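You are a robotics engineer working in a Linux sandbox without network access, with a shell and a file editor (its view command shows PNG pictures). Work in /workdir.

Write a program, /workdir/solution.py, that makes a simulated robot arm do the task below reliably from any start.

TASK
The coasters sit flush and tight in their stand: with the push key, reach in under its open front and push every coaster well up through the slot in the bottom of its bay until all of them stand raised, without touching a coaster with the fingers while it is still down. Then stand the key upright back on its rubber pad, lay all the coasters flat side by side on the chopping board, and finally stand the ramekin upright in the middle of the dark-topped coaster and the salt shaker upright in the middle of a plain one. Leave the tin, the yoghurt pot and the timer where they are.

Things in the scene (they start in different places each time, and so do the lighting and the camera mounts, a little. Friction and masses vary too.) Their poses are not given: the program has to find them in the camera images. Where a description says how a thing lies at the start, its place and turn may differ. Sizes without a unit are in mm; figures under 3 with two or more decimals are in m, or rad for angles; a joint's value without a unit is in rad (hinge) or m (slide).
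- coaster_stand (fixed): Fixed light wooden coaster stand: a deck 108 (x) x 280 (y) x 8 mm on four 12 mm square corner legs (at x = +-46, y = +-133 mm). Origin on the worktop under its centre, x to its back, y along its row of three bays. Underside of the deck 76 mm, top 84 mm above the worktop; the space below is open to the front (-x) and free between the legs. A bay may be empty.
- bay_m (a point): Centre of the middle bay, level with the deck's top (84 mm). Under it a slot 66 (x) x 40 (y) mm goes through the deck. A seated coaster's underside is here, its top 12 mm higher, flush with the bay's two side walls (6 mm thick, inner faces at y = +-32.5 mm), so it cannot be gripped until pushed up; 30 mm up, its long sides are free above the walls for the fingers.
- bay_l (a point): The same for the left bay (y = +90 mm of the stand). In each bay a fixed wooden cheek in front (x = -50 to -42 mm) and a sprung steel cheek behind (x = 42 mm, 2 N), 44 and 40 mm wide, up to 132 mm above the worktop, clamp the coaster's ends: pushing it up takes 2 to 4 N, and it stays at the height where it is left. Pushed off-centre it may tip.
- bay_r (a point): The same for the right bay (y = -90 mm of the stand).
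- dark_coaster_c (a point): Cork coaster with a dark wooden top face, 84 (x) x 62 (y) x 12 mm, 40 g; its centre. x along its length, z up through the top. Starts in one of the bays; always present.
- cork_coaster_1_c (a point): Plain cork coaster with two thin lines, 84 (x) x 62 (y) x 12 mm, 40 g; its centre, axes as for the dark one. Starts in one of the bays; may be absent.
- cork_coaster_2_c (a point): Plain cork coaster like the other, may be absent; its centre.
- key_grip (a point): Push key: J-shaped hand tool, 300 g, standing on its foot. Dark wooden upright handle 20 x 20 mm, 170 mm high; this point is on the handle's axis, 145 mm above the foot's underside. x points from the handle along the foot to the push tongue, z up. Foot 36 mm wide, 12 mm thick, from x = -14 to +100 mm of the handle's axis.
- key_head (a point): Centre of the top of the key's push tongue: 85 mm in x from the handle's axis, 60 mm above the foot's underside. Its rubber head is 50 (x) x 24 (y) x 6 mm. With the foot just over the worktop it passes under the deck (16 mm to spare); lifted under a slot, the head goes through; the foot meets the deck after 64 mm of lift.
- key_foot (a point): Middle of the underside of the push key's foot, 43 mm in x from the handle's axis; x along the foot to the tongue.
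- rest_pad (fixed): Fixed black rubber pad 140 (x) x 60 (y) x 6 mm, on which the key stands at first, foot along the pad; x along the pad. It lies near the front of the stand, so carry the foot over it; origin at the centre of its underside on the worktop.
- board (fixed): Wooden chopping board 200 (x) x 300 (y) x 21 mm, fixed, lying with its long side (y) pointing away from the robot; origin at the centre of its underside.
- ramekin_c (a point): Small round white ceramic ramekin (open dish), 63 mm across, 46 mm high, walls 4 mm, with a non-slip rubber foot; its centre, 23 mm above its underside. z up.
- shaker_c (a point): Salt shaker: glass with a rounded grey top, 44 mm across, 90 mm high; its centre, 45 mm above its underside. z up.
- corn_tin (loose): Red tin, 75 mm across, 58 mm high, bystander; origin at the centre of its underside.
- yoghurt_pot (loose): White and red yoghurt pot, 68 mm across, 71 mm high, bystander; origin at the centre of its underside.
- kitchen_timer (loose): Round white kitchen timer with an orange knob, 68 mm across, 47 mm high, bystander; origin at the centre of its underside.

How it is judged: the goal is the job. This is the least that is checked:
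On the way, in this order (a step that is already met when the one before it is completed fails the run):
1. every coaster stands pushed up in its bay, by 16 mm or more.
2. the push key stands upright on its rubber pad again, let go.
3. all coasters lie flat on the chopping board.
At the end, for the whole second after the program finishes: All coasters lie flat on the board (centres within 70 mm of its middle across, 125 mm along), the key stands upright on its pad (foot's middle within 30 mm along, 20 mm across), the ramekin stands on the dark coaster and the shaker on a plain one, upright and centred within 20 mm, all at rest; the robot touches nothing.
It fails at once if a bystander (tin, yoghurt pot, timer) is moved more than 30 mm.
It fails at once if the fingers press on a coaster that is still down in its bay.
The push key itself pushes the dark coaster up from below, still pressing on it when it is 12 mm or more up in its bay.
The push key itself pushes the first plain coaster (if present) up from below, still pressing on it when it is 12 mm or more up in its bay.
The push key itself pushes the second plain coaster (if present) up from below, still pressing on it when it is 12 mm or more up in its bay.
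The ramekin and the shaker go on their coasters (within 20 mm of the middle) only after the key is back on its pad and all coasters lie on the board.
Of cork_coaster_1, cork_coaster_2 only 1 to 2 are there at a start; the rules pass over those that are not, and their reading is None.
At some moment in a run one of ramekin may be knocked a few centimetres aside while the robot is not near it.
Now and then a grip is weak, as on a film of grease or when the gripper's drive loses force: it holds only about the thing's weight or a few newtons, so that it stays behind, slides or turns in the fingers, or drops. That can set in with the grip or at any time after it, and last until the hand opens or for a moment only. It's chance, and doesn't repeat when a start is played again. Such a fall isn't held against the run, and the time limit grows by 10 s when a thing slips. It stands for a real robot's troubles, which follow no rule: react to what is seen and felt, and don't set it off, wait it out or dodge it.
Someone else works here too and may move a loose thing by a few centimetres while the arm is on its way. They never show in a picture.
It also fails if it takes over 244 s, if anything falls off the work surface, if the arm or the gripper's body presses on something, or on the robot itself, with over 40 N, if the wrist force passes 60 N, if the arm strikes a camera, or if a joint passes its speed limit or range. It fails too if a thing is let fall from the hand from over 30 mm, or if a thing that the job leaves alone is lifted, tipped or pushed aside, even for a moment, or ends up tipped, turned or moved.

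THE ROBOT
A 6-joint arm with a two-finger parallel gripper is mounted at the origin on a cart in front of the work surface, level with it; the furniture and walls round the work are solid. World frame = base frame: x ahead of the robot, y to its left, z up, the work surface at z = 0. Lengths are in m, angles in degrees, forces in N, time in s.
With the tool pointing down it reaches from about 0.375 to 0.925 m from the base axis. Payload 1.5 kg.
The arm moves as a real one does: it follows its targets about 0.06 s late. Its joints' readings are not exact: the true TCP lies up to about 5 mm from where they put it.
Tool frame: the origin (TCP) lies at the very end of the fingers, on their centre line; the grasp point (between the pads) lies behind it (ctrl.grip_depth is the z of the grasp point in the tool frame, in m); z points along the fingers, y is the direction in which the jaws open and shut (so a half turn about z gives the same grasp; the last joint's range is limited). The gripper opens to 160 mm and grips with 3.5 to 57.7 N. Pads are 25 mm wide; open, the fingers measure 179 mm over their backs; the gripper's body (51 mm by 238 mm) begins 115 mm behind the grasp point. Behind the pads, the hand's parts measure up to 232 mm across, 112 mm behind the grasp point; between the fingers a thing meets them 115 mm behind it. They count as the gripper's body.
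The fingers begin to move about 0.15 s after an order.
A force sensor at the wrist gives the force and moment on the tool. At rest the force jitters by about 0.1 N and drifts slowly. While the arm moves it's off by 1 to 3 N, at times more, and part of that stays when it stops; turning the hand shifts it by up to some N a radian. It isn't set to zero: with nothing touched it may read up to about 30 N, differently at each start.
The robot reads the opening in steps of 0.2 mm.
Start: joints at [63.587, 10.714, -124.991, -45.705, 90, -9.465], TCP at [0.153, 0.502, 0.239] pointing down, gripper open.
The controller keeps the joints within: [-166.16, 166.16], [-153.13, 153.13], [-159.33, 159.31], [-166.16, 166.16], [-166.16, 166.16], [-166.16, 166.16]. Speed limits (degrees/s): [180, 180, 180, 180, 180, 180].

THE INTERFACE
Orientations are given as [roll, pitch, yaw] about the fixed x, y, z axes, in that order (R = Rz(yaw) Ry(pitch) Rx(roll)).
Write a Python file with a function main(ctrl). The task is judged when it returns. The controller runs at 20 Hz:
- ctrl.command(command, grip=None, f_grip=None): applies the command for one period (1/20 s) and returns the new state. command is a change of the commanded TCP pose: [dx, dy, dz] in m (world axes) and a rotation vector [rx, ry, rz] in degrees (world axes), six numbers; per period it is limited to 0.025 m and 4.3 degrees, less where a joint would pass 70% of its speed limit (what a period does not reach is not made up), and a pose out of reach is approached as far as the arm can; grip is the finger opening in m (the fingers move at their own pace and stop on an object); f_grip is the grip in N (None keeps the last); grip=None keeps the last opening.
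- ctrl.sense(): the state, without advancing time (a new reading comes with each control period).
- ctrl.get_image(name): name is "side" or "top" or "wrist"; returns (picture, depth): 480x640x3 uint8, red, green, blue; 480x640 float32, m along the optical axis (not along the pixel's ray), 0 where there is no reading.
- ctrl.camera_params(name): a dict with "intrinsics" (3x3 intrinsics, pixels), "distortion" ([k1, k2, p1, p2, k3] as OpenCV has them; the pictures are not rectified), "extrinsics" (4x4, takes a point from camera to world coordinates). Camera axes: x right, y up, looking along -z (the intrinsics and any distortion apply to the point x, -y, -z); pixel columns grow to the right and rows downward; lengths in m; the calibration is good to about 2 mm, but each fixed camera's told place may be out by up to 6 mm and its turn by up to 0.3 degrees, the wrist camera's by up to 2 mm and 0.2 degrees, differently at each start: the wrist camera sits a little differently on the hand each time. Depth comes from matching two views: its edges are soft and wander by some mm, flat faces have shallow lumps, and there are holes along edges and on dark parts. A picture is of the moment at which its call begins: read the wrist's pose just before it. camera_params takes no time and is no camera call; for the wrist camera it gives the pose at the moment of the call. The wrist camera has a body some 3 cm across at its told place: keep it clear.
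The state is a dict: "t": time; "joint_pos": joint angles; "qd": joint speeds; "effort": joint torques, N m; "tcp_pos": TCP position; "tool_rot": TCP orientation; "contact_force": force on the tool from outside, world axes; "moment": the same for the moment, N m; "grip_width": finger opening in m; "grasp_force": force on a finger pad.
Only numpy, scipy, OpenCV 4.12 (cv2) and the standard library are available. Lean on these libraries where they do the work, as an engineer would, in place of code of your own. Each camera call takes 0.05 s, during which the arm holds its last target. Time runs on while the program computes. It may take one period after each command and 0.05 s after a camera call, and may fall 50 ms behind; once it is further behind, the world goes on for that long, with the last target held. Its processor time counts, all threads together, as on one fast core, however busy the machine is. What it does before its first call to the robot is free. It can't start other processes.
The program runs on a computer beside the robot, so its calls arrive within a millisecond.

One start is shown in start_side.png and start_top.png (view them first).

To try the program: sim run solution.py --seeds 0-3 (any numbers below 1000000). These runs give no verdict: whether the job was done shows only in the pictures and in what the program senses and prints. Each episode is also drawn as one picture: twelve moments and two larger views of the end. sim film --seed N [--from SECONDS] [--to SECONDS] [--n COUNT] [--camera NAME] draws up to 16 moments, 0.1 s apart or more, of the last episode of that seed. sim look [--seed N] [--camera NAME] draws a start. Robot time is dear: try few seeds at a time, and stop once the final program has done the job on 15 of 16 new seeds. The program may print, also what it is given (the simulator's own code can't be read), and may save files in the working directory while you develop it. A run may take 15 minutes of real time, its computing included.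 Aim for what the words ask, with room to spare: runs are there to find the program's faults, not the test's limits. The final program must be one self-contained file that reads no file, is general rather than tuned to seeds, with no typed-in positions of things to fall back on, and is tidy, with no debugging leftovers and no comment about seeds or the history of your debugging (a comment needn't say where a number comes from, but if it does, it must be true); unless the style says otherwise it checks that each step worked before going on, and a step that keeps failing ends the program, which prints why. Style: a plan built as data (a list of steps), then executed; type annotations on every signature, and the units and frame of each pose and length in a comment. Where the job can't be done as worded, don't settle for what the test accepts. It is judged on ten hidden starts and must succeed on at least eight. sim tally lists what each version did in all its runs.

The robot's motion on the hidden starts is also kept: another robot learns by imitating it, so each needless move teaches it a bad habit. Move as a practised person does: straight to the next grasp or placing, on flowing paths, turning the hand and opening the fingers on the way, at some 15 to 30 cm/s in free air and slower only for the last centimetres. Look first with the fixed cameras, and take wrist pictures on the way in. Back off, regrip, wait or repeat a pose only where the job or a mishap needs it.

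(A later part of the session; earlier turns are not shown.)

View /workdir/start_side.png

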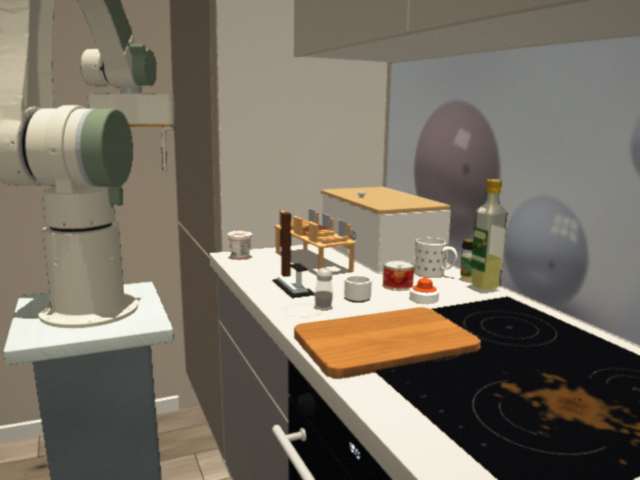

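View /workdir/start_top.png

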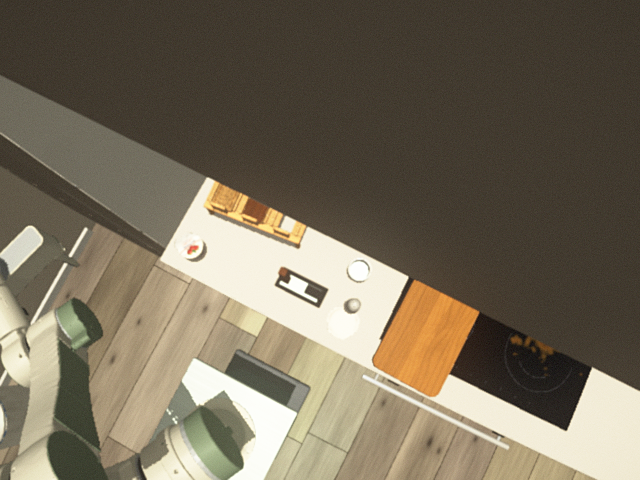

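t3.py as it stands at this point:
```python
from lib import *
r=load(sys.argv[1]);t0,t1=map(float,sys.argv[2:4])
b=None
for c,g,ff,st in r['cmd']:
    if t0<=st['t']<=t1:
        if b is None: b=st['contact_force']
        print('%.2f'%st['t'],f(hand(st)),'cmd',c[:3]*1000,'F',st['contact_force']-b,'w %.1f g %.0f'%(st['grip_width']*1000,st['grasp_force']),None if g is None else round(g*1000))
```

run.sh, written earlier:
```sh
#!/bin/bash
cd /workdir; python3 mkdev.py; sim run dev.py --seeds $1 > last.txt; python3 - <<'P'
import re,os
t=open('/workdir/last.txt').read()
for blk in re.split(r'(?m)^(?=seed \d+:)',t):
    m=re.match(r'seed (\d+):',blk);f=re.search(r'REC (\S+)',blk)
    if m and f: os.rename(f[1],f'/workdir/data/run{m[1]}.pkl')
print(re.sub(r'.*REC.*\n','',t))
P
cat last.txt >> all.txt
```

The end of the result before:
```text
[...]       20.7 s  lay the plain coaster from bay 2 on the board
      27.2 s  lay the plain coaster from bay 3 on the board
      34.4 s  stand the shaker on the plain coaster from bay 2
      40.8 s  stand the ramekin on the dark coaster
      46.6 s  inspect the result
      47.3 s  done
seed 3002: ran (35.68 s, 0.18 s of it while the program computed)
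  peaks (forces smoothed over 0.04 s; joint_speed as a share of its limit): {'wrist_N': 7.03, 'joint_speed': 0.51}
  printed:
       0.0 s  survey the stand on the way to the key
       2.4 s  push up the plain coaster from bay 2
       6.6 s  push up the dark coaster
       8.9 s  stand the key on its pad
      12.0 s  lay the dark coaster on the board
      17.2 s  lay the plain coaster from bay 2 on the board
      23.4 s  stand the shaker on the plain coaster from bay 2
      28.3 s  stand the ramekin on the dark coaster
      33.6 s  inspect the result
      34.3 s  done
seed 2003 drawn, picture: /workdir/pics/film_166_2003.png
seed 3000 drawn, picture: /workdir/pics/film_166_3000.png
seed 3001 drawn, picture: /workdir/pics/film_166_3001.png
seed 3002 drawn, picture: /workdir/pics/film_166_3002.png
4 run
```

```bash
cd /workdir && cat > brief.sh <<'E'
#!/bin/bash
sim run solution.py --seeds $1 | tee -a final.txt | grep "^seed\|peaks\|mishap\|stopped\|done\|clear the\|Error\|Trace" | sed 's/peaks (forces.*limit): //'
E
chmod +x brief.sh; ./brief.sh 3003-3006
```

```text
seed 3003: ran (35.95 s, 0.35 s of it while the program computed)
  {'wrist_N': 7.06, 'joint_speed': 0.52}; upsets: ['ramekin knocked at 10.0 s']
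      34.6 s  done
seed 3004: ran (41.39 s, 0.39 s of it while the program computed)
  {'wrist_N': 15.62, 'joint_speed': 0.43}; upsets: ['ramekin knocked at 8.5 s']
      35.0 s  mishap: the grip on the ramekin has gone slack
      40.0 s  done
seed 3005: ran (45.82 s, 0.47 s of it while the program computed)
  {'wrist_N': 35.57, 'joint_speed': 0.51}; upsets: ['ramekin was moved 35 mm at 3.5 s', 'ramekin knocked at 28.0 s']
       2.7 s  clear the key's way
       7.1 s  mishap: the hand met a force of 40 N
       8.7 s  clear the key's way
      44.5 s  done
seed 3006: ran (48.21 s, 0.86 s of it while the program computed)
  {'wrist_N': 14.93, 'joint_speed': 0.46}; upsets: ['ramekin knocked at 20.2 s', 'ramekin was moved 27 mm at 21.6 s']
      10.2 s  mishap: the key has slipped in the fingers
      46.9 s  done
seed 3003 drawn, picture: /workdir/pics/film_170_3003.png
seed 3004 drawn, picture: /workdir/pics/film_170_3004.png
seed 3005 drawn, picture: /workdir/pics/film_170_3005.png
seed 3006 drawn, picture: /workdir/pics/film_170_3006.png
```

```bash
cd /workdir && UNTIL=12 ./run.sh 3005 | grep "seed\|peaks\| s  "; python3 rep.py 3005 0 12 | cut -c1-150; python3 t3.py 3005 5.8 7.4
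```

View /workdir/m2.png

```text
seed 3005: ran (13.49 s, 0.29 s of it while the program computed)
  peaks (forces smoothed over 0.04 s; joint_speed as a share of its limit): {'wrist_N': 36.8, 'joint_speed': 0.3}; upsets: ['ramekin was moved 35 mm at 3.1 s']
       0.0 s  survey the stand on the way to the key
       2.4 s  clear the key's way
       6.7 s  mishap: the hand met a force of 38 N
       8.3 s  clear the key's way
       9.7 s  push up the plain coaster from bay 2
seed 3005 drawn, picture: /workdir/pics/film_171_3005.png
  2.39 find    pic2   key                      [440.1  64.9   4.9 -97.9   0.    0. ] d [-9.   5.7 -1.4  6.2  0.   0. ] True 18ms
  3.79 find    pic3   ramekin                  [ 485.4 -113.1    0.1    0.     0.     0. ] d [35.4  6.9  1.4  0.   0.   0. ] True 28ms
  4.44 find    pic4   ramekin                  [ 485.3 -113.5    0.2    0.     0.     0. ] d [-0.1 -0.4  0.1  0.   0.   0. ] True 16ms
  5.79 follow  pic5   ramekin                  [ 483.1 -114.1   12.8    0.1    0.3    0.1] d [-0.  -0.   0.2  0.   0.   0. ] True 21ms
  5.79 slip    pic5   None                     None d None 0.2 22ms
  6.24 follow  pic6   ramekin                  [ 473.2 -164.1   42.4   -0.1   -0.2   -0.1] d [-0.1 -0.   0.4  0.   0.   0. ] True 14ms
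  6.24 slip    pic6   None                     None d None 0.4 15ms
  6.99 follow  pic7   ramekin                  [ 469.  -175.2    1.3    0.1   -0.    -0. ] d [-0.2 -0.   0.3 -0.   0.   0. ] True 13ms
  6.99 slip    pic7   None                     None d None 0.4 13ms
  7.69 follow  pic8   ramekin                  [ 468.4 -174.9    0.4    0.1    0.1    0. ] d [-0.2 -0.   0.3 -0.   0.   0. ] True 13ms
  8.59 follow  pic9   ramekin                  [ 466.6 -174.1    3.9    0.     0.3    0.2] d [-0.1 -0.   0.  -0.   0.   0. ] True 14ms
  8.59 slip    pic9   None                     None d None 0.1 14ms
  8.84 follow  pic10  ramekin                  [ 466.9 -174.3   16.2   -0.     0.3    0.2] d [-0.1 -0.   0.1 -0.   0.  -0. ] True 13ms
  8.84 slip    pic10  None                     None d None 0.2 14ms
  9.74 find    pic11  ramekin                  [ 467.9 -174.5    0.5    0.     0.     0. ] d [-0.   0.1  0.1  0.  -0.2 -0.1] True 31ms
 11.54 find    pic12  key                      [440.9  65.2   5.2 -98.8   0.    0. ] d [ 0.9  0.3  0.3 -0.9  0.   0. ] True 18ms
5.84 [ 484.2 -119.6   37.6   10.2   -0.1    0.1] cmd [-1.3 -5.8  5.6] F [0. 0. 0.] w 61.3 g 25 0
5.89 [ 480.8 -124.7   42.1   10.2    0.2    0.2] cmd [-1.6 -7.1  4.4] F [-3.3 -2.6  0.1] w 61.3 g 25 0
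5.94 [ 481.2 -132.4   48.5   10.2   -0.1    0. ] cmd [-1.8 -7.8  3.1] F [ 0.2 -3.7  3.4] w 61.3 g 25 0
5.99 [ 480.  -140.8   53.1   10.2   -0.3   -0.1] cmd [-1.8 -7.9  1.6] F [-0.3 -3.6  3.2] w 61.3 g 25 0
6.04 [ 477.9 -149.3   55.1   10.1   -0.3   -0.2] cmd [-1.7 -7.3  0. ] F [-0.4 -3.7  2.5] w 61.3 g 25 0
6.09 [ 476.  -157.2   55.4   10.    -0.3   -0.2] cmd [-1.4 -6.2 -1.4] F [-0.2 -3.1  3.3] w 61.3 g 25 0
6.14 [ 474.4 -163.9   54.1   10.    -0.2   -0.2] cmd [-1.1 -4.8 -2.7] F [-0.1 -3.8  3.1] w 61.3 g 25 0
6.24 [ 470.8 -170.9   47.8    9.8    0.1   -0. ] cmd [-0.8 -3.3 -3.9] F [-2.4 -4.9  1.2] w 61.3 g 25 0
6.29 [ 472.1 -170.5   46.    10.1   -0.2    0. ] cmd [-0.5 -2.1 -4.8] F [-0.4 -0.3  4.4] w 61.3 g 25 0
6.34 [ 472.5 -173.9   41.9   10.    -0.3   -0.2] cmd [-0.3 -1.1 -5.3] F [ 1.2 -4.7  4.3] w 61.3 g 25 0
6.39 [ 471.4 -175.8   36.    10.    -0.1   -0.2] cmd [-0.1 -0.5 -5.3] F [ 0.6 -4.1  3.4] w 61.3 g 25 0
6.44 [ 471.  -175.2   29.6   10.    -0.1    0. ] cmd [-0.  -0.1 -5. ] F [ 1.2 -2.4  2.3] w 61.3 g 25 0
6.49 [ 470.3 -175.1   23.8   10.     0.     0.1] cmd [-0.  -0.  -4.3] F [ 1.  -2.6  2.7] w 61.3 g 25 0
6.54 [ 469.9 -174.9   18.8   10.     0.1    0.1] cmd [ 0.   0.  -3.5] F [-0.7 -2.8  1.9] w 61.3 g 25 0
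6.59 [ 469.8 -174.6   15.    10.     0.1    0.2] cmd [ 0.   0.  -2.5] F [-0.2 -2.6  3.1] w 61.3 g 25 0
6.64 [ 469.9 -174.8   12.4   10.     0.1    0.1] cmd [ 0.   0.  -1.7] F [ 0.1 -3.   2.9] w 61.3 g 25 0
6.69 [ 469.9 -174.8   12.1   10.1   -0.    -0. ] cmd [ 0.  0. -1.] F [-18.3   6.8  36.2] w 61.3 g 25 0
6.74 [ 469.9 -174.8   12.1   10.1   -0.1   -0.1] cmd [-1.1  1.2  0. ] F [-20.    6.6  40.5] w 61.3 g 25 0
6.79 [ 469.9 -174.7   12.1   10.1   -0.1   -0.1] cmd [-0.3  0.2  0.6] F [-10.7   2.2  25.9] w 61.3 g 25 0
6.84 [ 469.9 -174.8   12.2   10.1   -0.1   -0.1] cmd [-0.3  0.2  0.6] F [-2.3 -1.9  7.2] w 61.3 g 25 0
6.89 [ 470.  -174.8   12.5   10.1   -0.1   -0. ] cmd [0. 0. 0.] F [-0.6 -3.   3. ] w 61.3 g 25 0
6.94 [ 470.3 -175.    13.    10.1   -0.1   -0.1] cmd [0. 0. 0.] F [-0.6 -2.9  4.3] w 61.3 g 25 0
7.04 [ 469.9 -174.8   12.7   10.1   -0.1   -0. ] cmd [ 0. -0. -0.] F [-0.5 -2.9  3.5] w 61.3 g 25 0
7.09 [ 469.8 -174.7   12.7   10.1   -0.1   -0. ] cmd [ 0.1 -0.  -0.1] F [-0.2 -3.   3.5] w 61.3 g 25 0
7.14 [ 469.8 -174.7   12.7   10.1   -0.1   -0. ] cmd [ 0.1 -0.1 -0.1] F [-0.3 -3.   3.8] w 61.3 g 25 0
7.19 [ 469.8 -174.7   12.7   10.1   -0.1   -0. ] cmd [ 0.1 -0.1 -0.1] F [-0.2 -3.2  3.3] w 61.3 g 25 0
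7.24 [ 469.8 -174.7   12.7   10.1   -0.1   -0. ] cmd [ 0.2 -0.1 -0.2] F [-0.6 -2.9  3.7] w 61.3 g 25 0
7.29 [ 469.8 -174.6   12.6   10.1   -0.1   -0. ] cmd [ 0.1 -0.1 -0.1] F [-0.5 -3.   3.5] w 61.3 g 25 0
7.34 [ 469.7 -174.7   12.4   10.1   -0.1   -0. ] cmd [ 0.1 -0.1 -0.1] F [-0.2 -2.9  3.9] w 61.3 g 25 0
7.39 [ 469.7 -174.7   12.2   10.1   -0.1   -0. ] cmd [ 0.1 -0.  -0.1] F [-0.3 -2.5  3.5] w 61.3 g 25 0
```

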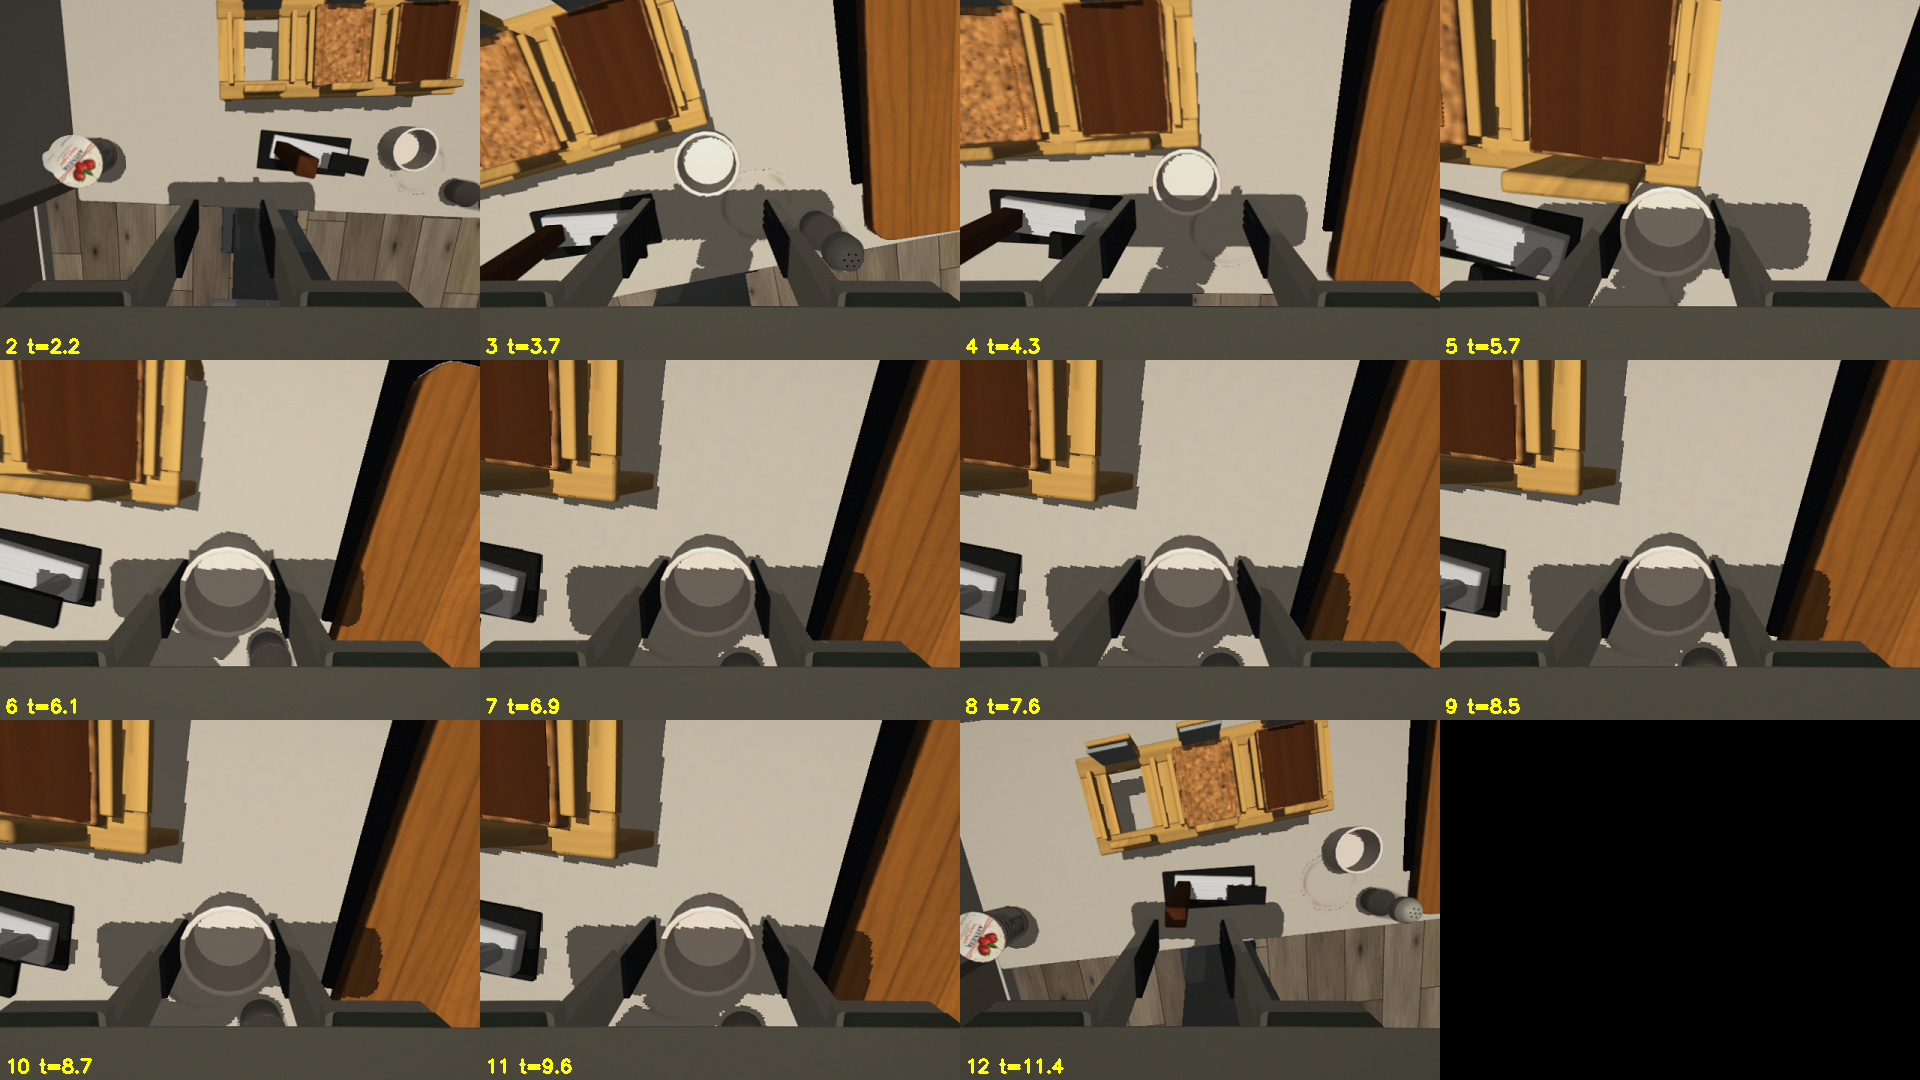

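```bash
cd /workdir && grep -n "floor" solution.py | head -60; cat brief.sh; cat final.txt | tail -80
```

```bash
cd /workdir && sed -n 1,620p solution.py
```

```text
445:    def heights(self, floor: float) -> Array:
446:        """The map of the highest point in each cell (m over world z `floor`; -1 where unseen)."""
448:        np.maximum.at(top, cells(self.points), self.points[:, 2] - floor)
576:        self.floor = 0.0  # m, world z of the worktop as the wrist camera sees it
615:        return float(np.median(bare)) if len(bare) > 500 else self.floor
619:        seen = cloud.heights(self.floor)
629:        self.floor = self.worktop_height(cloud)
631:        cloud = cloud.between(self.floor + 0.0035, MAP_TOP)
652:        top = cloud.between(self.floor + BOARD.high[2] - 0.003, self.floor + BOARD.high[2] + 0.003)
684:        self.stand.pose[2] = self.floor
700:        level = cloud.between(self.floor + 0.142, self.floor + 0.19)
704:        red, tall = ((part.heights(self.floor) > 0).astype(np.float32) for part in (handle, level))
712:                       self.floor, self.floor + PAD.high[2])  # m, world z of its foot
730:        low = cloud.around(foot, 0.13).between(-1, self.floor + 0.009)
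787:        return [pose_at(*xy, self.floor + level) for score, xy, level in matches if score > least]
810:        for guess in self.spots(thing, cloud.heights(self.floor), radius):
813:            near = near.between(self.floor + 0.008, MAP_TOP)
868:        pose = pose_at(*thing.pose[:2], self.floor, thing.pose[3])
877:            if compose(pose, KEY_FOOT)[0] < self.edge + 0.015 or thing.pose[2] > self.floor + 0.07:
881:                return raised(pose, self.pad.pose[2] + PAD.high[2] - self.floor)
1216:                    [scene.floor], [0], [0], [0])
#!/bin/bash
sim run solution.py --seeds $1 | tee -a final.txt | grep "^seed\|peaks\|mishap\|stopped\|done\|clear the\|Error\|Trace" | sed 's/peaks (forces.*limit): //'
seed 3003: ran (35.95 s, 0.35 s of it while the program computed)
  peaks (forces smoothed over 0.04 s; joint_speed as a share of its limit): {'wrist_N': 7.06, 'joint_speed': 0.52}; upsets: ['ramekin knocked at 10.0 s']
  printed:
       0.0 s  survey the stand on the way to the key
       2.4 s  push up the dark coaster
       6.2 s  push up the plain coaster from bay 2
       8.4 s  stand the key on its pad
      11.4 s  lay the plain coaster from bay 2 on the board
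      16.9 s  lay the dark coaster on the board
      23.8 s  stand the shaker on the plain coaster from bay 2
      28.5 s  stand the ramekin on the dark coaster
      33.9 s  inspect the result
      34.6 s  done
seed 3004: ran (41.39 s, 0.39 s of it while the program computed)
  peaks (forces smoothed over 0.04 s; joint_speed as a share of its limit): {'wrist_N': 15.62, 'joint_speed': 0.43}; upsets: ['ramekin knocked at 8.5 s']
  printed:
       0.0 s  survey the stand on the way to the key
       2.8 s  push up the dark coaster
       8.3 s  push up the plain coaster from bay 1
      10.6 s  stand the key on its pad
      14.4 s  lay the plain coaster from bay 1 on the board
      20.1 s  lay the dark coaster on the board
      27.3 s  stand the shaker on the plain coaster from bay 1
      32.3 s  stand the ramekin on the dark coaster
      35.0 s  mishap: the grip on the ramekin has gone slack
      36.6 s  stand the ramekin on the dark coaster
      39.3 s  inspect the result
      40.0 s  done
seed 3005: ran (45.82 s, 0.47 s of it while the program computed)
  peaks (forces smoothed over 0.04 s; joint_speed as a share of its limit): {'wrist_N': 35.57, 'joint_speed': 0.51}; upsets: ['ramekin was moved 35 mm at 3.5 s', 'ramekin knocked at 28.0 s']
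  printed:
       0.0 s  survey the stand on the way to the key
       2.7 s  clear the key's way
       7.1 s  mishap: the hand met a force of 40 N
       8.7 s  clear the key's way
      10.2 s  push up the plain coaster from bay 2
      15.8 s  push up the dark coaster
      18.1 s  stand the key on its pad
      21.2 s  lay the dark coaster on the board
      26.6 s  lay the plain coaster from bay 2 on the board
      32.8 s  stand the shaker on the plain coaster from bay 2
      37.8 s  stand the ramekin on the dark coaster
      43.7 s  inspect the result
      44.5 s  done
seed 3006: ran (48.21 s, 0.86 s of it while the program computed)
  peaks (forces smoothed over 0.04 s; joint_speed as a share of its limit): {'wrist_N': 14.93, 'joint_speed': 0.46}; upsets: ['ramekin knocked at 20.2 s', 'ramekin was moved 27 mm at 21.6 s']
  printed:
       0.0 s  survey the stand on the way to the key
       2.7 s  push up the dark coaster
      10.2 s  mishap: the key has slipped in the fingers
      12.3 s  push up the dark coaster
      13.7 s  push up the plain coaster from bay 1
      16.0 s  stand the key on its pad
      22.8 s  lay the plain coaster from bay 1 on the board
      28.4 s  lay the dark coaster on the board
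      34.6 s  stand the shaker on the plain coaster from bay 1
      40.3 s  stand the ramekin on the dark coaster
      46.1 s  inspect the result
      46.9 s  done
seed 3003 drawn, picture: /workdir/pics/film_170_3003.png
seed 3004 drawn, picture: /workdir/pics/film_170_3004.png
seed 3005 drawn, picture: /workdir/pics/film_170_3005.png
seed 3006 drawn, picture: /workdir/pics/film_170_3006.png
4 run
```

```text
"""Push the coasters out of their stand with the key, lay them on the board and set the table.

Units are m, rad, N and s unless a comment says otherwise. A pose is [x, y, z, yaw, pitch, roll]
with R = Rz(yaw) Ry(pitch) Rx(roll), in the world (base) frame unless a comment names another.
A thing's frame has its origin in the middle of its underside (the key's: under the handle's axis).
The hand frame has its origin at the TCP, x towards the wrist camera, y along the jaws and z back
up the fingers, so that a hand with zero pitch and roll points straight down.
"""
from __future__ import annotations

from collections import deque
from dataclasses import dataclass
from functools import partial
from itertools import islice, product
from typing import Any, Callable, Sequence

import cv2
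import numpy as np
from scipy import sparse
from scipy.optimize import least_squares
from scipy.signal import fftconvolve
from scipy.sparse.csgraph import dijkstra
from scipy.spatial.transform import Rotation

Array = np.ndarray


class Mishap(Exception):
    """Something did not go as planned; the step may be tried again."""


# ---------------------------------------------------------------------------------------- geometry

def pose_at(x: float = 0.0, y: float = 0.0, z: float = 0.0,
            yaw: float = 0.0, pitch: float = 0.0, roll: float = 0.0) -> Array:
    """A pose (m, rad) from its parts."""
    return np.array([x, y, z, yaw, pitch, roll], float)


def rotation(angles: Array) -> Rotation:
    """The rotation(s) of [yaw, pitch, roll] (rad)."""
    return Rotation.from_euler("ZYX", angles)


def compose(frame: Array, local: Array) -> Array:
    """The pose(s) `local`, given in `frame`, in the frame that `frame` is given in."""
    outer = rotation(frame[..., 3:])
    angles = (outer * rotation(local[..., 3:])).as_euler("ZYX")
    return np.concatenate([frame[..., :3] + outer.apply(local[..., :3]), angles], axis=-1)


def invert(pose: Array) -> Array:
    """The pose of the outer frame in the frame `pose`."""
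    back = rotation(pose[3:]).inv()
    return np.r_[-back.apply(pose[:3]), back.as_euler("ZYX")]


def to_local(frame: Array, points: Array) -> Array:
    """Points (m) of the outer frame, in `frame`."""
    return (points - frame[:3]) @ rotation(frame[3:]).as_matrix()


def to_outer(frame: Array, points: Array) -> Array:
    """Points (m) of `frame`, in the outer frame."""
    return points @ rotation(frame[3:]).as_matrix().T + frame[:3]


def raised(pose: Array, height: float) -> Array:
    """`pose` moved `height` (m) up."""
    return pose + pose_at(z=height)


def levelled(pose: Array) -> Array:
    """`pose` without its pitch and roll."""
    return pose_at(*pose[:4])


def tilt(pose: Array) -> float:
    """Angle (rad) between the z axes of `pose` and of its outer frame."""
    return float(np.arccos(np.cos(pose[4]) * np.cos(pose[5])))


def half_turn(yaw: float) -> float:
    """`yaw` (rad) brought into +-90 degrees by half turns."""
    return (yaw + np.pi / 2) % np.pi - np.pi / 2


def lattice(*axes: Sequence[float]) -> Array:
    """Every combination of the values on `axes`, one to a row."""
    return np.array(list(product(*axes)), float)


def ring(radius: float, z: float, count: int = 12) -> Array:
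    """Points (m) on a level circle round the z axis."""
    angle = np.linspace(0, 2 * np.pi, count, endpoint=False)
    return np.c_[radius * np.cos(angle), radius * np.sin(angle), np.full(count, z)]


class Boxes:
    """A solid made of boxes (x0, x1, y0, y1, z0, z1), given in mm in the thing's frame."""

    def __init__(self, boxes: Sequence[Sequence[float]]) -> None:
        bounds = np.array(boxes, float) / 1000
        self.centres = (bounds[:, 0::2] + bounds[:, 1::2]) / 2  # m, thing's frame
        self.halves = (bounds[:, 1::2] - bounds[:, 0::2]) / 2  # m
        self.low, self.high = bounds[:, 0::2].min(0), bounds[:, 1::2].max(0)  # m, bounding box

    def distance(self, points: Array) -> Array:
        """Distance (m, negative inside) to the solid of points (m) in the thing's frame."""
        x, y, z = (np.abs(points[:, i] - self.centres[:, i, None]) - self.halves[:, i, None]
                   for i in range(3))
        outside = np.sqrt(np.maximum(x, 0) ** 2 + np.maximum(y, 0) ** 2 + np.maximum(z, 0) ** 2)
        return (outside + np.minimum(np.maximum(np.maximum(x, y), z), 0)).min(0)


class Turned:
    """A round thing whose outline is a line through (radius, z) points, given in mm."""

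    def __init__(self, outline: Sequence[Sequence[float]]) -> None:
        self.outline = np.array(outline, float) / 1000  # m, thing's frame
        self.radius, height = self.outline.max(0)  # m
        self.low = np.array([-self.radius, -self.radius, 0.0])  # m, bounding box
        self.high = np.array([self.radius, self.radius, height])

    def distance(self, points: Array) -> Array:
        """Distance (m, negative inside) to the surface of points (m) in the thing's frame."""
        start, (dr, dz) = self.outline[:-1], np.diff(self.outline, axis=0).T[..., None]
        r = np.hypot(points[:, 0], points[:, 1]) - start[:, :1]
        z = points[:, 2] - start[:, 1:]
        along = np.clip((r * dr + z * dz) / (dr ** 2 + dz ** 2), 0, 1)
        gap = np.hypot(r - along * dr, z - along * dz)
        return np.take_along_axis(np.copysign(gap, z * dr - r * dz), gap.argmin(0)[None], 0)[0]


Shape = Boxes | Turned

# -------------------------------------------------------------------------------------- the things

BAYS = (-0.09, 0.0, 0.09)  # m, y of the bays in the stand's frame, from the board's side on
DECK_TOP, WALL_TOP = 0.084, 0.096  # m, z of the deck's and the bay walls' tops, stand's frame
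LEGS = [(x - 6, x + 6, y - 6, y + 6, 0, 76) for x in (-46, 46) for y in (-133, 133)]  # mm
STAND = Boxes([(-54, 54, -140, 140, 76, 84), *LEGS] + [
    (x0, x1, y - half, y + half, 84, top) for y in (-90, 0, 90) for x0, x1, half, top in
    ((-42, 42, 38.5, 96), (-50, -42, 22, 132), (42, 46, 20, 132), (47, 52, 21, 124))])
KEY = Boxes([(-10, 10, -10, 10, 0, 170), (-14, 100, -18, 18, 0, 12),
             (60, 110, -12, 12, 54, 60), (77, 93, -8, 8, 0, 54)])
PAD = Boxes([(-70, 70, -30, 30, 0, 6)])
BOARD = Boxes([(-150, 150, -100, 100, 0, 21)])  # x along its long side
COASTER = Boxes([(-42, 42, -31, 31, 0, 12)])
RAMEKIN = Turned([(0, 9), (27.5, 9), (27.5, 46), (31.5, 46), (31.5, 0)])
SHAKER = Turned([(0, 90), (8.5, 89), (12.5, 85.5), (15.5, 79), (15.3, 66), (17, 54), (20.7, 32),
                 (20.7, 2), (22, 0)])
KEY_HEAD = pose_at(0.085, 0, 0.060)  # middle of the head's top, key's frame
KEY_FOOT = pose_at(0.043)  # middle of the foot's underside, key's frame

# Points (m, thing's frame) that stand for a carried thing in collision checks.
PROBES = {
    KEY: np.r_[lattice(np.linspace(-0.014, 0.1, 7), (-0.018, 0.018), [0]), [[-0.014, 0, 0]],
               lattice((0.06, 0.085, 0.11), (-0.012, 0.012), [0.061]), [[0.11, 0, 0.061]],
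               lattice((-0.01, 0.01), (-0.01, 0.01), [0.08])],
    COASTER: lattice(np.linspace(-0.042, 0.042, 4), (-0.031, 0, 0.031), [0]),
    RAMEKIN: np.r_[ring(RAMEKIN.radius, 0), [[0, 0, 0]]],
    SHAKER: ring(SHAKER.radius, 0, 8),
}


@dataclass(eq=False)
class Thing:
    """A thing in the scene and what is known of it."""
    name: str
    shape: Shape
    pose: Array | None = None  # world frame; None until it has been seen
    lost: bool = False  # it has to be looked for; `pose` is only where it was last known


@dataclass(eq=False)
class Coaster(Thing):
    """A coaster and how far it has come."""
    bay: float = 0.0  # m, y of its bay in the stand's frame
    dark: bool = False
    pushed: bool = False


# --------------------------------------------------------------------------------------- the robot

PERIOD = 0.05  # s
FREE_SPEED, KEY_SPEED, NEAR_SPEED, TOUCH_SPEED = 0.28, 0.17, 0.11, 0.035  # m/s
TURN_SPEEDS = np.radians([78, 35, 35])  # rad/s in yaw, pitch and roll
SMOOTHING = np.convolve(np.ones(5), np.ones(5)) / 25  # weights of the last periods' waypoints
BUMP_FORCE = 18.0  # N of unexpected force at which the arm stops
TOUCH_FORCE = 6.0  # N upwards that tells that a thing has landed
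FINGER_THICKNESS = 0.0095  # m
BODY_START, BODY_HALF = 0.1265, 0.119  # m, the gripper's body: lowest z and largest y, hand frame
HOME = pose_at(0.153, 0.502, 0.239, np.radians(73.05))  # commanded hand pose at the start
DOWN = Rotation.from_euler("x", np.pi)  # the tool frame in the hand frame

# The arm's links (m), fitted to its joint and TCP readings.
SHOULDER_HEIGHT, WRIST_OFFSET, WRIST_LINK, HAND_LENGTH = 0.3396, 0.0863, 0.2065, 0.2752
FOLDED_SPAN = 0.160  # m from the shoulder to the fourth joint with the elbow at its limit

# Points (m, hand frame) on the gripper's body, the wrist camera and the wrist; those under the body
# are too close together for the key's handle to fit between them.
BODY_PROBES = np.r_[
    lattice((-0.0255, 0, 0.0255), np.linspace(-BODY_HALF, BODY_HALF, 11), [BODY_START]),
    lattice((-0.0255, 0.0255), (-BODY_HALF, BODY_HALF), [0.225]),
    lattice([0.09], (-0.01, 0.024), (0.18, 0.215)), ring(0.038, 0.33, 6)]


def finger_probes(opening: float) -> Array:
    """Points (m, hand frame) on the fingers' tips and backs at `opening` (m)."""
    inner, outer = opening / 2, opening / 2 + FINGER_THICKNESS
    return np.r_[lattice((-0.0125, 0.0125), (-outer, -inner, inner, outer), [0]),
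                 lattice((-0.0125, 0.0125), (-outer, outer), [0.08])]


def reach_margin(xyz: Array, angles: Array) -> Array:
    """How far (m) the arm could still fold with the hand at `xyz` (m), turned by `angles` (rad)."""
    up = rotation(angles).as_matrix()[..., 2]
    x, y, z = (xyz + HAND_LENGTH * up).T
    radius = np.sqrt(np.maximum(x ** 2 + y ** 2 - WRIST_OFFSET ** 2, 0))
    heading = np.arctan2(y, x) - np.arctan2(WRIST_OFFSET, radius)
    lean = np.arctan2(up[..., 0] * np.cos(heading) + up[..., 1] * np.sin(heading), up[..., 2])
    return np.hypot(np.maximum(radius - WRIST_LINK * np.cos(lean), 0),
                    z - SHOULDER_HEIGHT + WRIST_LINK * np.sin(lean)) - FOLDED_SPAN


class Arm:
    """Streams queued hand poses through a smoothing filter and watches force and grip."""

    def __init__(self, ctrl: Any) -> None:
        self.ctrl = ctrl
        self.state = ctrl.sense()
        self.target = HOME  # commanded hand pose
        self.queue: deque[Array] = deque()  # hand poses still to come, one for each period
        self.recent = deque([self.target] * len(SMOOTHING), maxlen=len(SMOOTHING))
        self.bias = self.state["contact_force"]  # N, reading with nothing touched
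        self.lifts: deque[float] = deque(maxlen=17)  # N, the last upward forces
        self.opening: float | None = None  # m, ordered
        self.grip_force: float | None = None  # N, ordered
        self.held_width: float | None = None  # m, opening while a thing is held
        self.slack = 0  # periods for which the pads have pressed far less than ordered

    @property
    def pose(self) -> Array:
        """The measured hand pose."""
        turn = Rotation.from_euler("xyz", self.state["tool_rot"], degrees=True) * DOWN
        return np.r_[self.state["tcp_pos"], turn.as_euler("ZYX")]

    @property
    def end(self) -> Array:
        """The hand pose at which the queued motion ends."""
        return self.queue[-1] if self.queue else self.recent[-1]

    @property
    def width(self) -> float:
        """The measured opening (m)."""
        return self.state["grip_width"]

    def add(self, poses: Sequence[Array] | Array, speed: float | Array) -> int:
        """Queue a path through hand poses at `speed` (m/s, one or one a leg); gives its periods."""
        path = np.vstack([self.end, *poses])
        legs = np.diff(path, axis=0)
        time = np.r_[0, np.cumsum(np.maximum(np.linalg.norm(legs[:, :3], axis=1) / speed,
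                                             np.linalg.norm(legs[:, 3:] / TURN_SPEEDS, axis=1)))]
        count = max(1, round(time[-1] / PERIOD))
        moments = np.linspace(0, time[-1], count + 1)[1:]
        self.queue.extend(np.column_stack([np.interp(moments, time, part) for part in path.T]))
        return count

    def steer(self, goal: Array, periods: int) -> None:
        """Bend the queued path within `periods` so that it ends at the hand pose `goal`."""
        change = goal - self.end
        self.queue.extend([self.end] * (periods - len(self.queue)))
        self.queue = deque(pose + min(1, (i + 1) / periods) * change
                           for i, pose in enumerate(self.queue))

    def cut_short(self, periods: int) -> None:
        """Keep only the next `periods` of the queued path."""
        self.queue = deque(islice(self.queue, periods))

    def tighten_corner(self, periods: int = 2) -> None:
        """Make the corner between the queued path and the next one sharper."""
        self.queue.extend([self.end] * periods)

    def tick(self, limit: float = BUMP_FORCE) -> None:
        """Move on for one period; stop if the unexpected force passes `limit` (N)."""
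        self.recent.append(self.queue.popleft() if self.queue else self.recent[-1])
        target = SMOOTHING @ np.array(self.recent)
        turn = (rotation(target[3:]) * rotation(self.target[3:]).inv()).as_rotvec(degrees=True)
        self.state = self.ctrl.command(np.r_[target[:3] - self.target[:3], turn],
                                       self.opening, self.grip_force)
        self.target = target
        force = self.state["contact_force"] - self.bias
        if np.linalg.norm(force) > limit:
            self.halt(self.pose)
            raise Mishap(f"the hand met a force of {np.linalg.norm(force):.0f} N")
        self.bias = self.bias + 0.03 * force
        self.lifts.append(self.state["contact_force"][2])
        holding = self.held_width is not None
        weak = holding and self.state["grasp_force"] < 0.8 * self.grip_force
        self.slack = self.slack + 1 if weak else 0
        if holding and self.held_width - self.width > 0.004:
            raise Mishap("the thing left the fingers")

    def feels_lighter(self) -> bool:
        """Whether the load has just lost about the key's weight."""
        lifts = np.array(self.lifts)
        lighter = len(lifts) == self.lifts.maxlen and lifts[-6:].mean() - lifts[:10].mean() > 2.0
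        if lighter:
            self.lifts.clear()
        return lighter

    def breathe(self) -> None:
        """Keep a motion going between two spells of computing."""
        if self.queue:
            self.tick()

    def run(self, left: int = 0) -> None:
        """Move on until `left` periods remain queued; the hand is then still under way."""
        while len(self.queue) > left:
            self.tick()

    def finish(self, early: int = 0) -> None:
        """Move on until the hand is at rest, or `early` periods before that."""
        self.run()
        for _ in range(len(SMOOTHING) - early):
            if np.array_equal(self.recent[early], self.recent[-1]):
< truncated 16 characters >break
            self.tick()

    def halt(self, pose: Array) -> None:
        """Drop the queued motion and make for a hand pose close by at once."""
        self.queue.clear()
        self.recent.extend([pose] * len(SMOOTHING))

    def land(self) -> None:
        """End the queued descent, or stop it at the first touch if that comes just before."""
        goal, rest = self.end, self.bias[2]
        while self.queue or np.linalg.norm(self.target - goal) > 1e-4:
            self.tick(2 * BUMP_FORCE)
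            if self.state["contact_force"][2] - rest > TOUCH_FORCE:
                self.halt(raised(self.pose, 0.0008))
                if self.pose[2] - goal[2] > 0.006:
                    raise Mishap("the thing met something on its way down")
                return

    def ease_off(self) -> None:
        """Stop, give way to whatever presses on the hand, and make up for any lost commands."""
        self.halt(self.end if np.ptp(self.recent, axis=0).max() == 0 else self.target)
        for _ in range(5):
            self.tick(np.inf)
            force = self.state["contact_force"] - self.bias
            if np.linalg.norm(force) > TOUCH_FORCE:
                self.halt(self.end + pose_at(*force * 0.0007 / np.linalg.norm(force)))
        behind = np.abs(self.pose - self.target)[:3].max()  # m
        if np.linalg.norm(force) < TOUCH_FORCE and behind > 0.003:
            self.target = self.pose
            self.halt(self.pose)

    def close(self, force: float) -> None:
        """Close the fingers with `force` (N) and wait until they have stopped."""
        self.opening, self.grip_force = 0.0, force
        for period in range(30):
            before = self.width
            self.tick()
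            if period > 3 and before - self.width < 0.0005:
                break

    def release(self, opening: float) -> None:
        """Open the fingers to `opening` (m) and wait until they are nearly there."""
        self.opening, self.held_width = opening, None
        for _ in range(20):
            self.tick(2 * BUMP_FORCE)
            if self.width > opening - 0.006:
                break


# -------------------------------------------------------------------------------------- perception

CELL = 0.004  # m, side of a cell of the height map
MAP_ORIGIN = np.array([0.0, -0.65])  # m, world xy of the map's first corner
MAP_SHAPE = (240, 325)  # cells along world x and y
MAP_TOP = 0.35  # m; only furniture is higher
STEEPEST = 0.5  # rad that a loose thing may lean and still be taken
# The parts of a pose that a fit may change.
POSITION, LEVEL, UPRIGHT = (0, 1, 2), (0, 1, 3), (0, 1, 2, 3)
LEANING, SLIDING, PIVOTING = (0, 1, 2, 4, 5), (0, 2), (0, 2, 4)


def cells(xy: Array) -> tuple[Array, Array]:
    """Row and column in the height map of world points (m)."""
    return tuple(np.clip(((xy[..., i] - MAP_ORIGIN[i]) / CELL).astype(np.int32), 0, size - 1)
                 for i, size in enumerate(MAP_SHAPE))


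def footprint(pose: Array, low: Array, high: Array, margin: float = 0.0) -> Array:
    """The map cells under a box (corners in m in the frame `pose`) grown by `margin` (m)."""
    corners = to_outer(pose, lattice(*zip(low[:3] - margin, high[:3] + margin)))
    hull = cv2.convexHull(np.column_stack(cells(corners)[::-1]))
    return cv2.fillConvexPoly(np.zeros(MAP_SHAPE, np.uint8), hull, 1).astype(bool)


@dataclass
class Cloud:
    """Coloured points."""
    points: Array  # m, world frame
    colours: Array  # red, green, blue, 0 to 255

    def __getitem__(self, keep: Array | slice) -> Cloud:
        return Cloud(self.points[keep], self.colours[keep])

    def __len__(self) -> int:
        return len(self.points)

    def between(self, low: float, high: float) -> Cloud:
        """The points whose world z lies between two heights (m)."""
        return self[(self.points[:, 2] > low) & (self.points[:, 2] < high)]

    def around(self, centre: Array, radius: float) -> Cloud:
        """The points within `radius` (m) of the upright line through `centre` (m, world frame)."""
        return self[np.hypot(*(self.points[:, :2] - centre[:2]).T) < radius]

    def woody(self) -> Array:
        """Which points are as brown as wood or cork."""
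        red, green, blue = self.colours.T
        return (blue < 0.68 * red) & (green < 0.97 * red) & (green > 0.3 * red) & (red > 12)

    def reddish(self) -> Array:
        """Which points have the colour of the dark wood."""
        return self.colours[:, 0] > 1.33 * self.colours[:, 1] + 2

    def redness(self) -> float:
        """Red over green: high for the dark wood, whatever the light."""
        return float(np.median(self.colours[:, 0] / (self.colours[:, 1] + 1)))

    def clumps(self, bridge: int = 1) -> list[Cloud]:
        """The groups that hang together as seen from above, largest first."""
        where = cells(self.points)
        mask = np.zeros(MAP_SHAPE, np.uint8)
        mask[where] = 1
        labels = cv2.connectedComponents(cv2.dilate(mask, np.ones((bridge, bridge))))[1][where]
        sizes = np.bincount(labels, minlength=1)
        return [self[labels == label] for label in np.argsort(-sizes)[:8] if sizes[label] > 8]

    def heights(self, floor: float) -> Array:
        """The map of the highest point in each cell (m over world z `floor`; -1 where unseen)."""
        top = np.full(MAP_SHAPE, -1.0)
        np.maximum.at(top, cells(self.points), self.points[:, 2] - floor)
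        return top


class Camera:
    """Turns a camera's pictures into point clouds."""

    def __init__(self, ctrl: Any, name: str, stride: int) -> None:
        self.ctrl, self.name, self.stride = ctrl, name, stride
        params = ctrl.camera_params(name)
        pixels = np.mgrid[:480:stride, :640:stride][::-1].reshape(2, -1).T.astype(np.float32)
        x, y = cv2.undistortPoints(pixels[:, None], params["intrinsics"],
                                   params["distortion"])[:, 0].T
        self.eye = params["extrinsics"][:3, 3]  # m, world frame: where the last picture was taken
        self.rays = np.c_[x, -y, -np.ones_like(x)]  # camera frame, at unit depth

    def cloud(self) -> Cloud:
        """Take a picture; points on blurred depth edges and below the worktop are left out."""
        placement = self.ctrl.camera_params(self.name)["extrinsics"]  # camera to world, m
        picture, depth = self.ctrl.get_image(self.name)
        self.eye = placement[:3, 3]
        block = np.ones((3, 3))
        step = cv2.dilate(depth, block) - cv2.erode(np.where(depth > 0, depth, np.inf), block)
        every = np.s_[::self.stride, ::self.stride]
        keep = ((depth > 0) & (step < 0.03 * depth))[every].ravel()
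        points = self.rays[keep] * depth[every].ravel()[keep, None]
        colours = picture[every].reshape(-1, 3)[keep].astype(np.float32)
        return Cloud(points @ placement[:3, :3].T + placement[:3, 3], colours).between(-0.02, 1.0)


def fit(shape: Shape, points: Array, guess: Array, free: Sequence[int],
        pivot: Array | None = None) -> tuple[Array, int]:
    """Fit a pose to world points (m); also counts the points that agree with it.

    The guess may move in the `free` parts of a pose in the frame `pivot` (by default its own).
    """
    pivot = guess if pivot is None else pivot
    points, offset = to_local(pivot, points), compose(invert(pivot), guess)
    spread = np.diag([1, 1, 1, 10, 10, 10])[list(free)]  # a rad weighs as much as 0.1 m

    def gaps(change: Array, near: Array) -> Array:
        return shape.distance(to_local(offset, to_local(change @ spread, near)))

    def misfit(change: Array, near: Array) -> Array:
        return np.r_[gaps(change, near), 0.15 * change]

    change = np.zeros(len(free))
    for gate in (0.014, 0.005):  # m, how far from the surface a point may lie
        near = points[np.abs(gaps(change, points)) < gate]
        if len(near) < 20:
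            return guess, 0
        change = least_squares(misfit, change, args=(near[::len(near) // 700 + 1],), loss="soft_l1",
                               f_scale=0.002, x_scale=0.01, xtol=1e-2, max_nfev=7).x
    pose = compose(pivot, compose(change @ spread, offset))
    return pose, int(np.sum(np.abs(gaps(change, near)) < 0.003))


def best_guess(shape: Shape, points: Array, guesses: Array) -> Array:
    """The pose among `guesses` that lays the shape closest to most of the world points (m)."""
    points = points[::len(points) // 200 + 1]
    local = (points - guesses[:, None, :3]) @ rotation(guesses[:, 3:]).as_matrix()
    gaps = np.abs(shape.distance(local.reshape(-1, 3))).reshape(len(guesses), -1)
    return guesses[np.argmin(np.minimum(gaps, 0.01).sum(1))]


def rectangle(points: Array) -> tuple[Array, float, Array]:
    """Centre (m), heading of the long side (rad) and sides (m, long first) round xy points (m)."""
    centre, sides, degrees = cv2.minAreaRect(points[:, :2].astype(np.float32))
    heading = np.radians(degrees) + (np.pi / 2 if sides[0] < sides[1] else 0)
    return np.array(centre), half_turn(heading), np.sort(sides)[::-1]


def coaster_pose(points: Array, yaw: float, eye: Array | None) -> Array | None:
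    """The pose of the coaster whose top face these world points (m) show, if they show one.

    With `eye`, the camera's position (m, world frame), the face may be hidden on its far side;
    the coaster is then taken to lie flat and within 45 degrees of `yaw` (rad).
    """
    face = points
    for gate in (0.005, 0.003, 0.0022):  # m from the face's plane
        centre = face.mean(0)
        normal = np.linalg.eigh(np.cov(face.T))[1][:, 0] if eye is None else np.array([0, 0, 1.0])
        face = points[np.abs((points - centre) @ normal) < gate]
        if len(face) < 100:
            return None
    x, y, z = normal * np.sign(normal[2])
    if z < np.cos(STEEPEST):
        return None
    plane = pose_at(*centre, 0, np.arctan2(x, z), -np.arcsin(y))
    middle, heading, sides = rectangle(to_local(plane, face))
    if eye is not None and abs(half_turn(heading - yaw)) > np.pi / 4:
        heading, sides = half_turn(heading + np.pi / 2), sides[::-1]
    pose = compose(plane, pose_at(*middle, -COASTER.high[2], heading))
    hidden = 2 * COASTER.high[:2] - sides  # m of its length and width
    if hidden.min() < -0.011 or (hidden.max() if eye is None else hidden.min()) > 0.016:
        return None
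    if eye is not None:
        away = -np.sign(to_local(pose, eye)[:2])
        pose = compose(pose, pose_at(*np.where(hidden > 0.008, away * (hidden - 0.002) / 2, 0)))
    return pose


def spot_round(shape: Turned, heights: Array, allowed: Array) -> tuple[float, Array]:
    """Score (1 at best) and world xy (m) of the best match in a map of heights over its support."""
    span = np.arange(-12, 13) * CELL  # m from the thing's axis
    radius = np.hypot(span[:, None], span)
    crest = shape.outline[shape.outline[:, 1] > shape.high[2] - 0.002, 0]  # m, radii of its top
    column, row, columns, rows = cv2.boundingRect(allowed.view(np.uint8))
    share = np.pad(np.maximum(heights, 0) / shape.high[2], 12)[row:row + rows + 24,
                                                               column:column + columns + 24]
    filled = np.minimum(share, 1)
    thick = cv2.dilate(filled, np.ones((3, 3))) if crest.min() > 0 else filled  # a rim shows thin
    zones = [((radius > crest.min() - 0.002) & (radius < crest.max() + 0.002),
              thick - 3 * np.maximum(share - 1.12, 0)),
             (radius < crest.min() - 0.012, -filled),
             ((radius > shape.radius + 0.007) & (radius < shape.radius + 0.015), -filled)]
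    score = sum(fftconvolve(value, zone / zone.sum(), "valid")
                for zone, value in zones if zone.any())
    score[~allowed[row:row + rows, column:column + columns]] = -np.inf
    best = np.unravel_index(np.argmax(score), score.shape)
    return float(score[best]), MAP_ORIGIN + (np.array(best) + [row, column] + 0.5) * CELL


class Scene:
    """What the cameras have shown: the furniture, a height map and the poses of the things."""

    def __init__(self, clouds: Sequence[Cloud]) -> None:
        """Take in the first look of the fixed cameras, the better view last."""
        self.floor = 0.0  # m, world z of the worktop as the wrist camera sees it
        self.heights = np.zeros(MAP_SHAPE)  # m over the worktop
        self.stand, self.board = Thing("stand", STAND), Thing("board", BOARD)
        self.key, self.pad = Thing("key", KEY), Thing("pad", PAD)
        self.ramekin, self.shaker = Thing("ramekin", RAMEKIN), Thing("shaker", SHAKER)
        self.coasters: list[Coaster] = []
        self.dark_from = np.inf  # the redness that parts the dark top from cork in this light
        self.measure_furniture(np.vstack([cloud.points for cloud in clouds]))
        clouds = [self.on_worktop(cloud) for cloud in clouds]
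        for cloud in clouds:
            cloud.points[:, 2] -= self.worktop_height(cloud)
            self.update_map(cloud)
        both = Cloud(np.vstack([c.points for c in clouds]), np.vstack([c.colours for c in clouds]))
        self.find_board(both)
        if not self.find_key(both, 0):
            raise Mishap("the key is not to be seen")
        self.find_stand(both[~self.shows(self.key, both, 0.012)])
        # The thin handle trails false points; the wrist camera will map the ground round it.
        self.heights[footprint(self.key.pose, np.zeros(3), np.zeros(3), 0.06)] = 0

    def measure_furniture(self, points: Array) -> None:
        """Measure the worktop's edge, the cabinet on its left and the cupboard over it."""
        x, y, z = points[(points[:, 0] > 0.3) & (points[:, 0] < 0.85)].T  # m, clear of the robot
        self.edge = np.percentile(x[np.abs(z) < 0.015], 0.3)  # m, world x of the worktop's edge
        self.wall = np.median(y[(z > 0.25) & (z < 0.45) & (x > self.edge + 0.05) & (y > 0)
                                & (x < 0.7)])  # m, world y of the cabinet's side
        over = (z > MAP_TOP) & (y < self.wall - 0.05) & (x > self.edge + 0.05)
        self.cupboard = np.percentile([x[over], z[over]], 3, axis=1)  # m, world x, z of its corner

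    def on_worktop(self, cloud: Cloud) -> Cloud:
        """The points on and over the worktop, without the furniture."""
        x, y, z = cloud.points.T
        return cloud[(x > self.edge - 0.01) & (x < 0.95) & (y < self.wall - 0.012)
                     & (y > MAP_ORIGIN[1]) & (z < MAP_TOP)]

    def worktop_height(self, cloud: Cloud) -> float:
        """World z (m) of the bare worktop in a cloud."""
        low = cloud.between(-0.015, 0.012)
        bare = low.points[low.colours[:, 2] > 60, 2]
        return float(np.median(bare)) if len(bare) > 500 else self.floor

    def update_map(self, cloud: Cloud) -> None:
        """Raise the height map where the cloud shows more, lower it where it shows the ground."""
        seen = cloud.heights(self.floor)
        np.copyto(self.heights, seen, where=(seen > -1) & ((seen < 0.04) | (seen > self.heights)))
```

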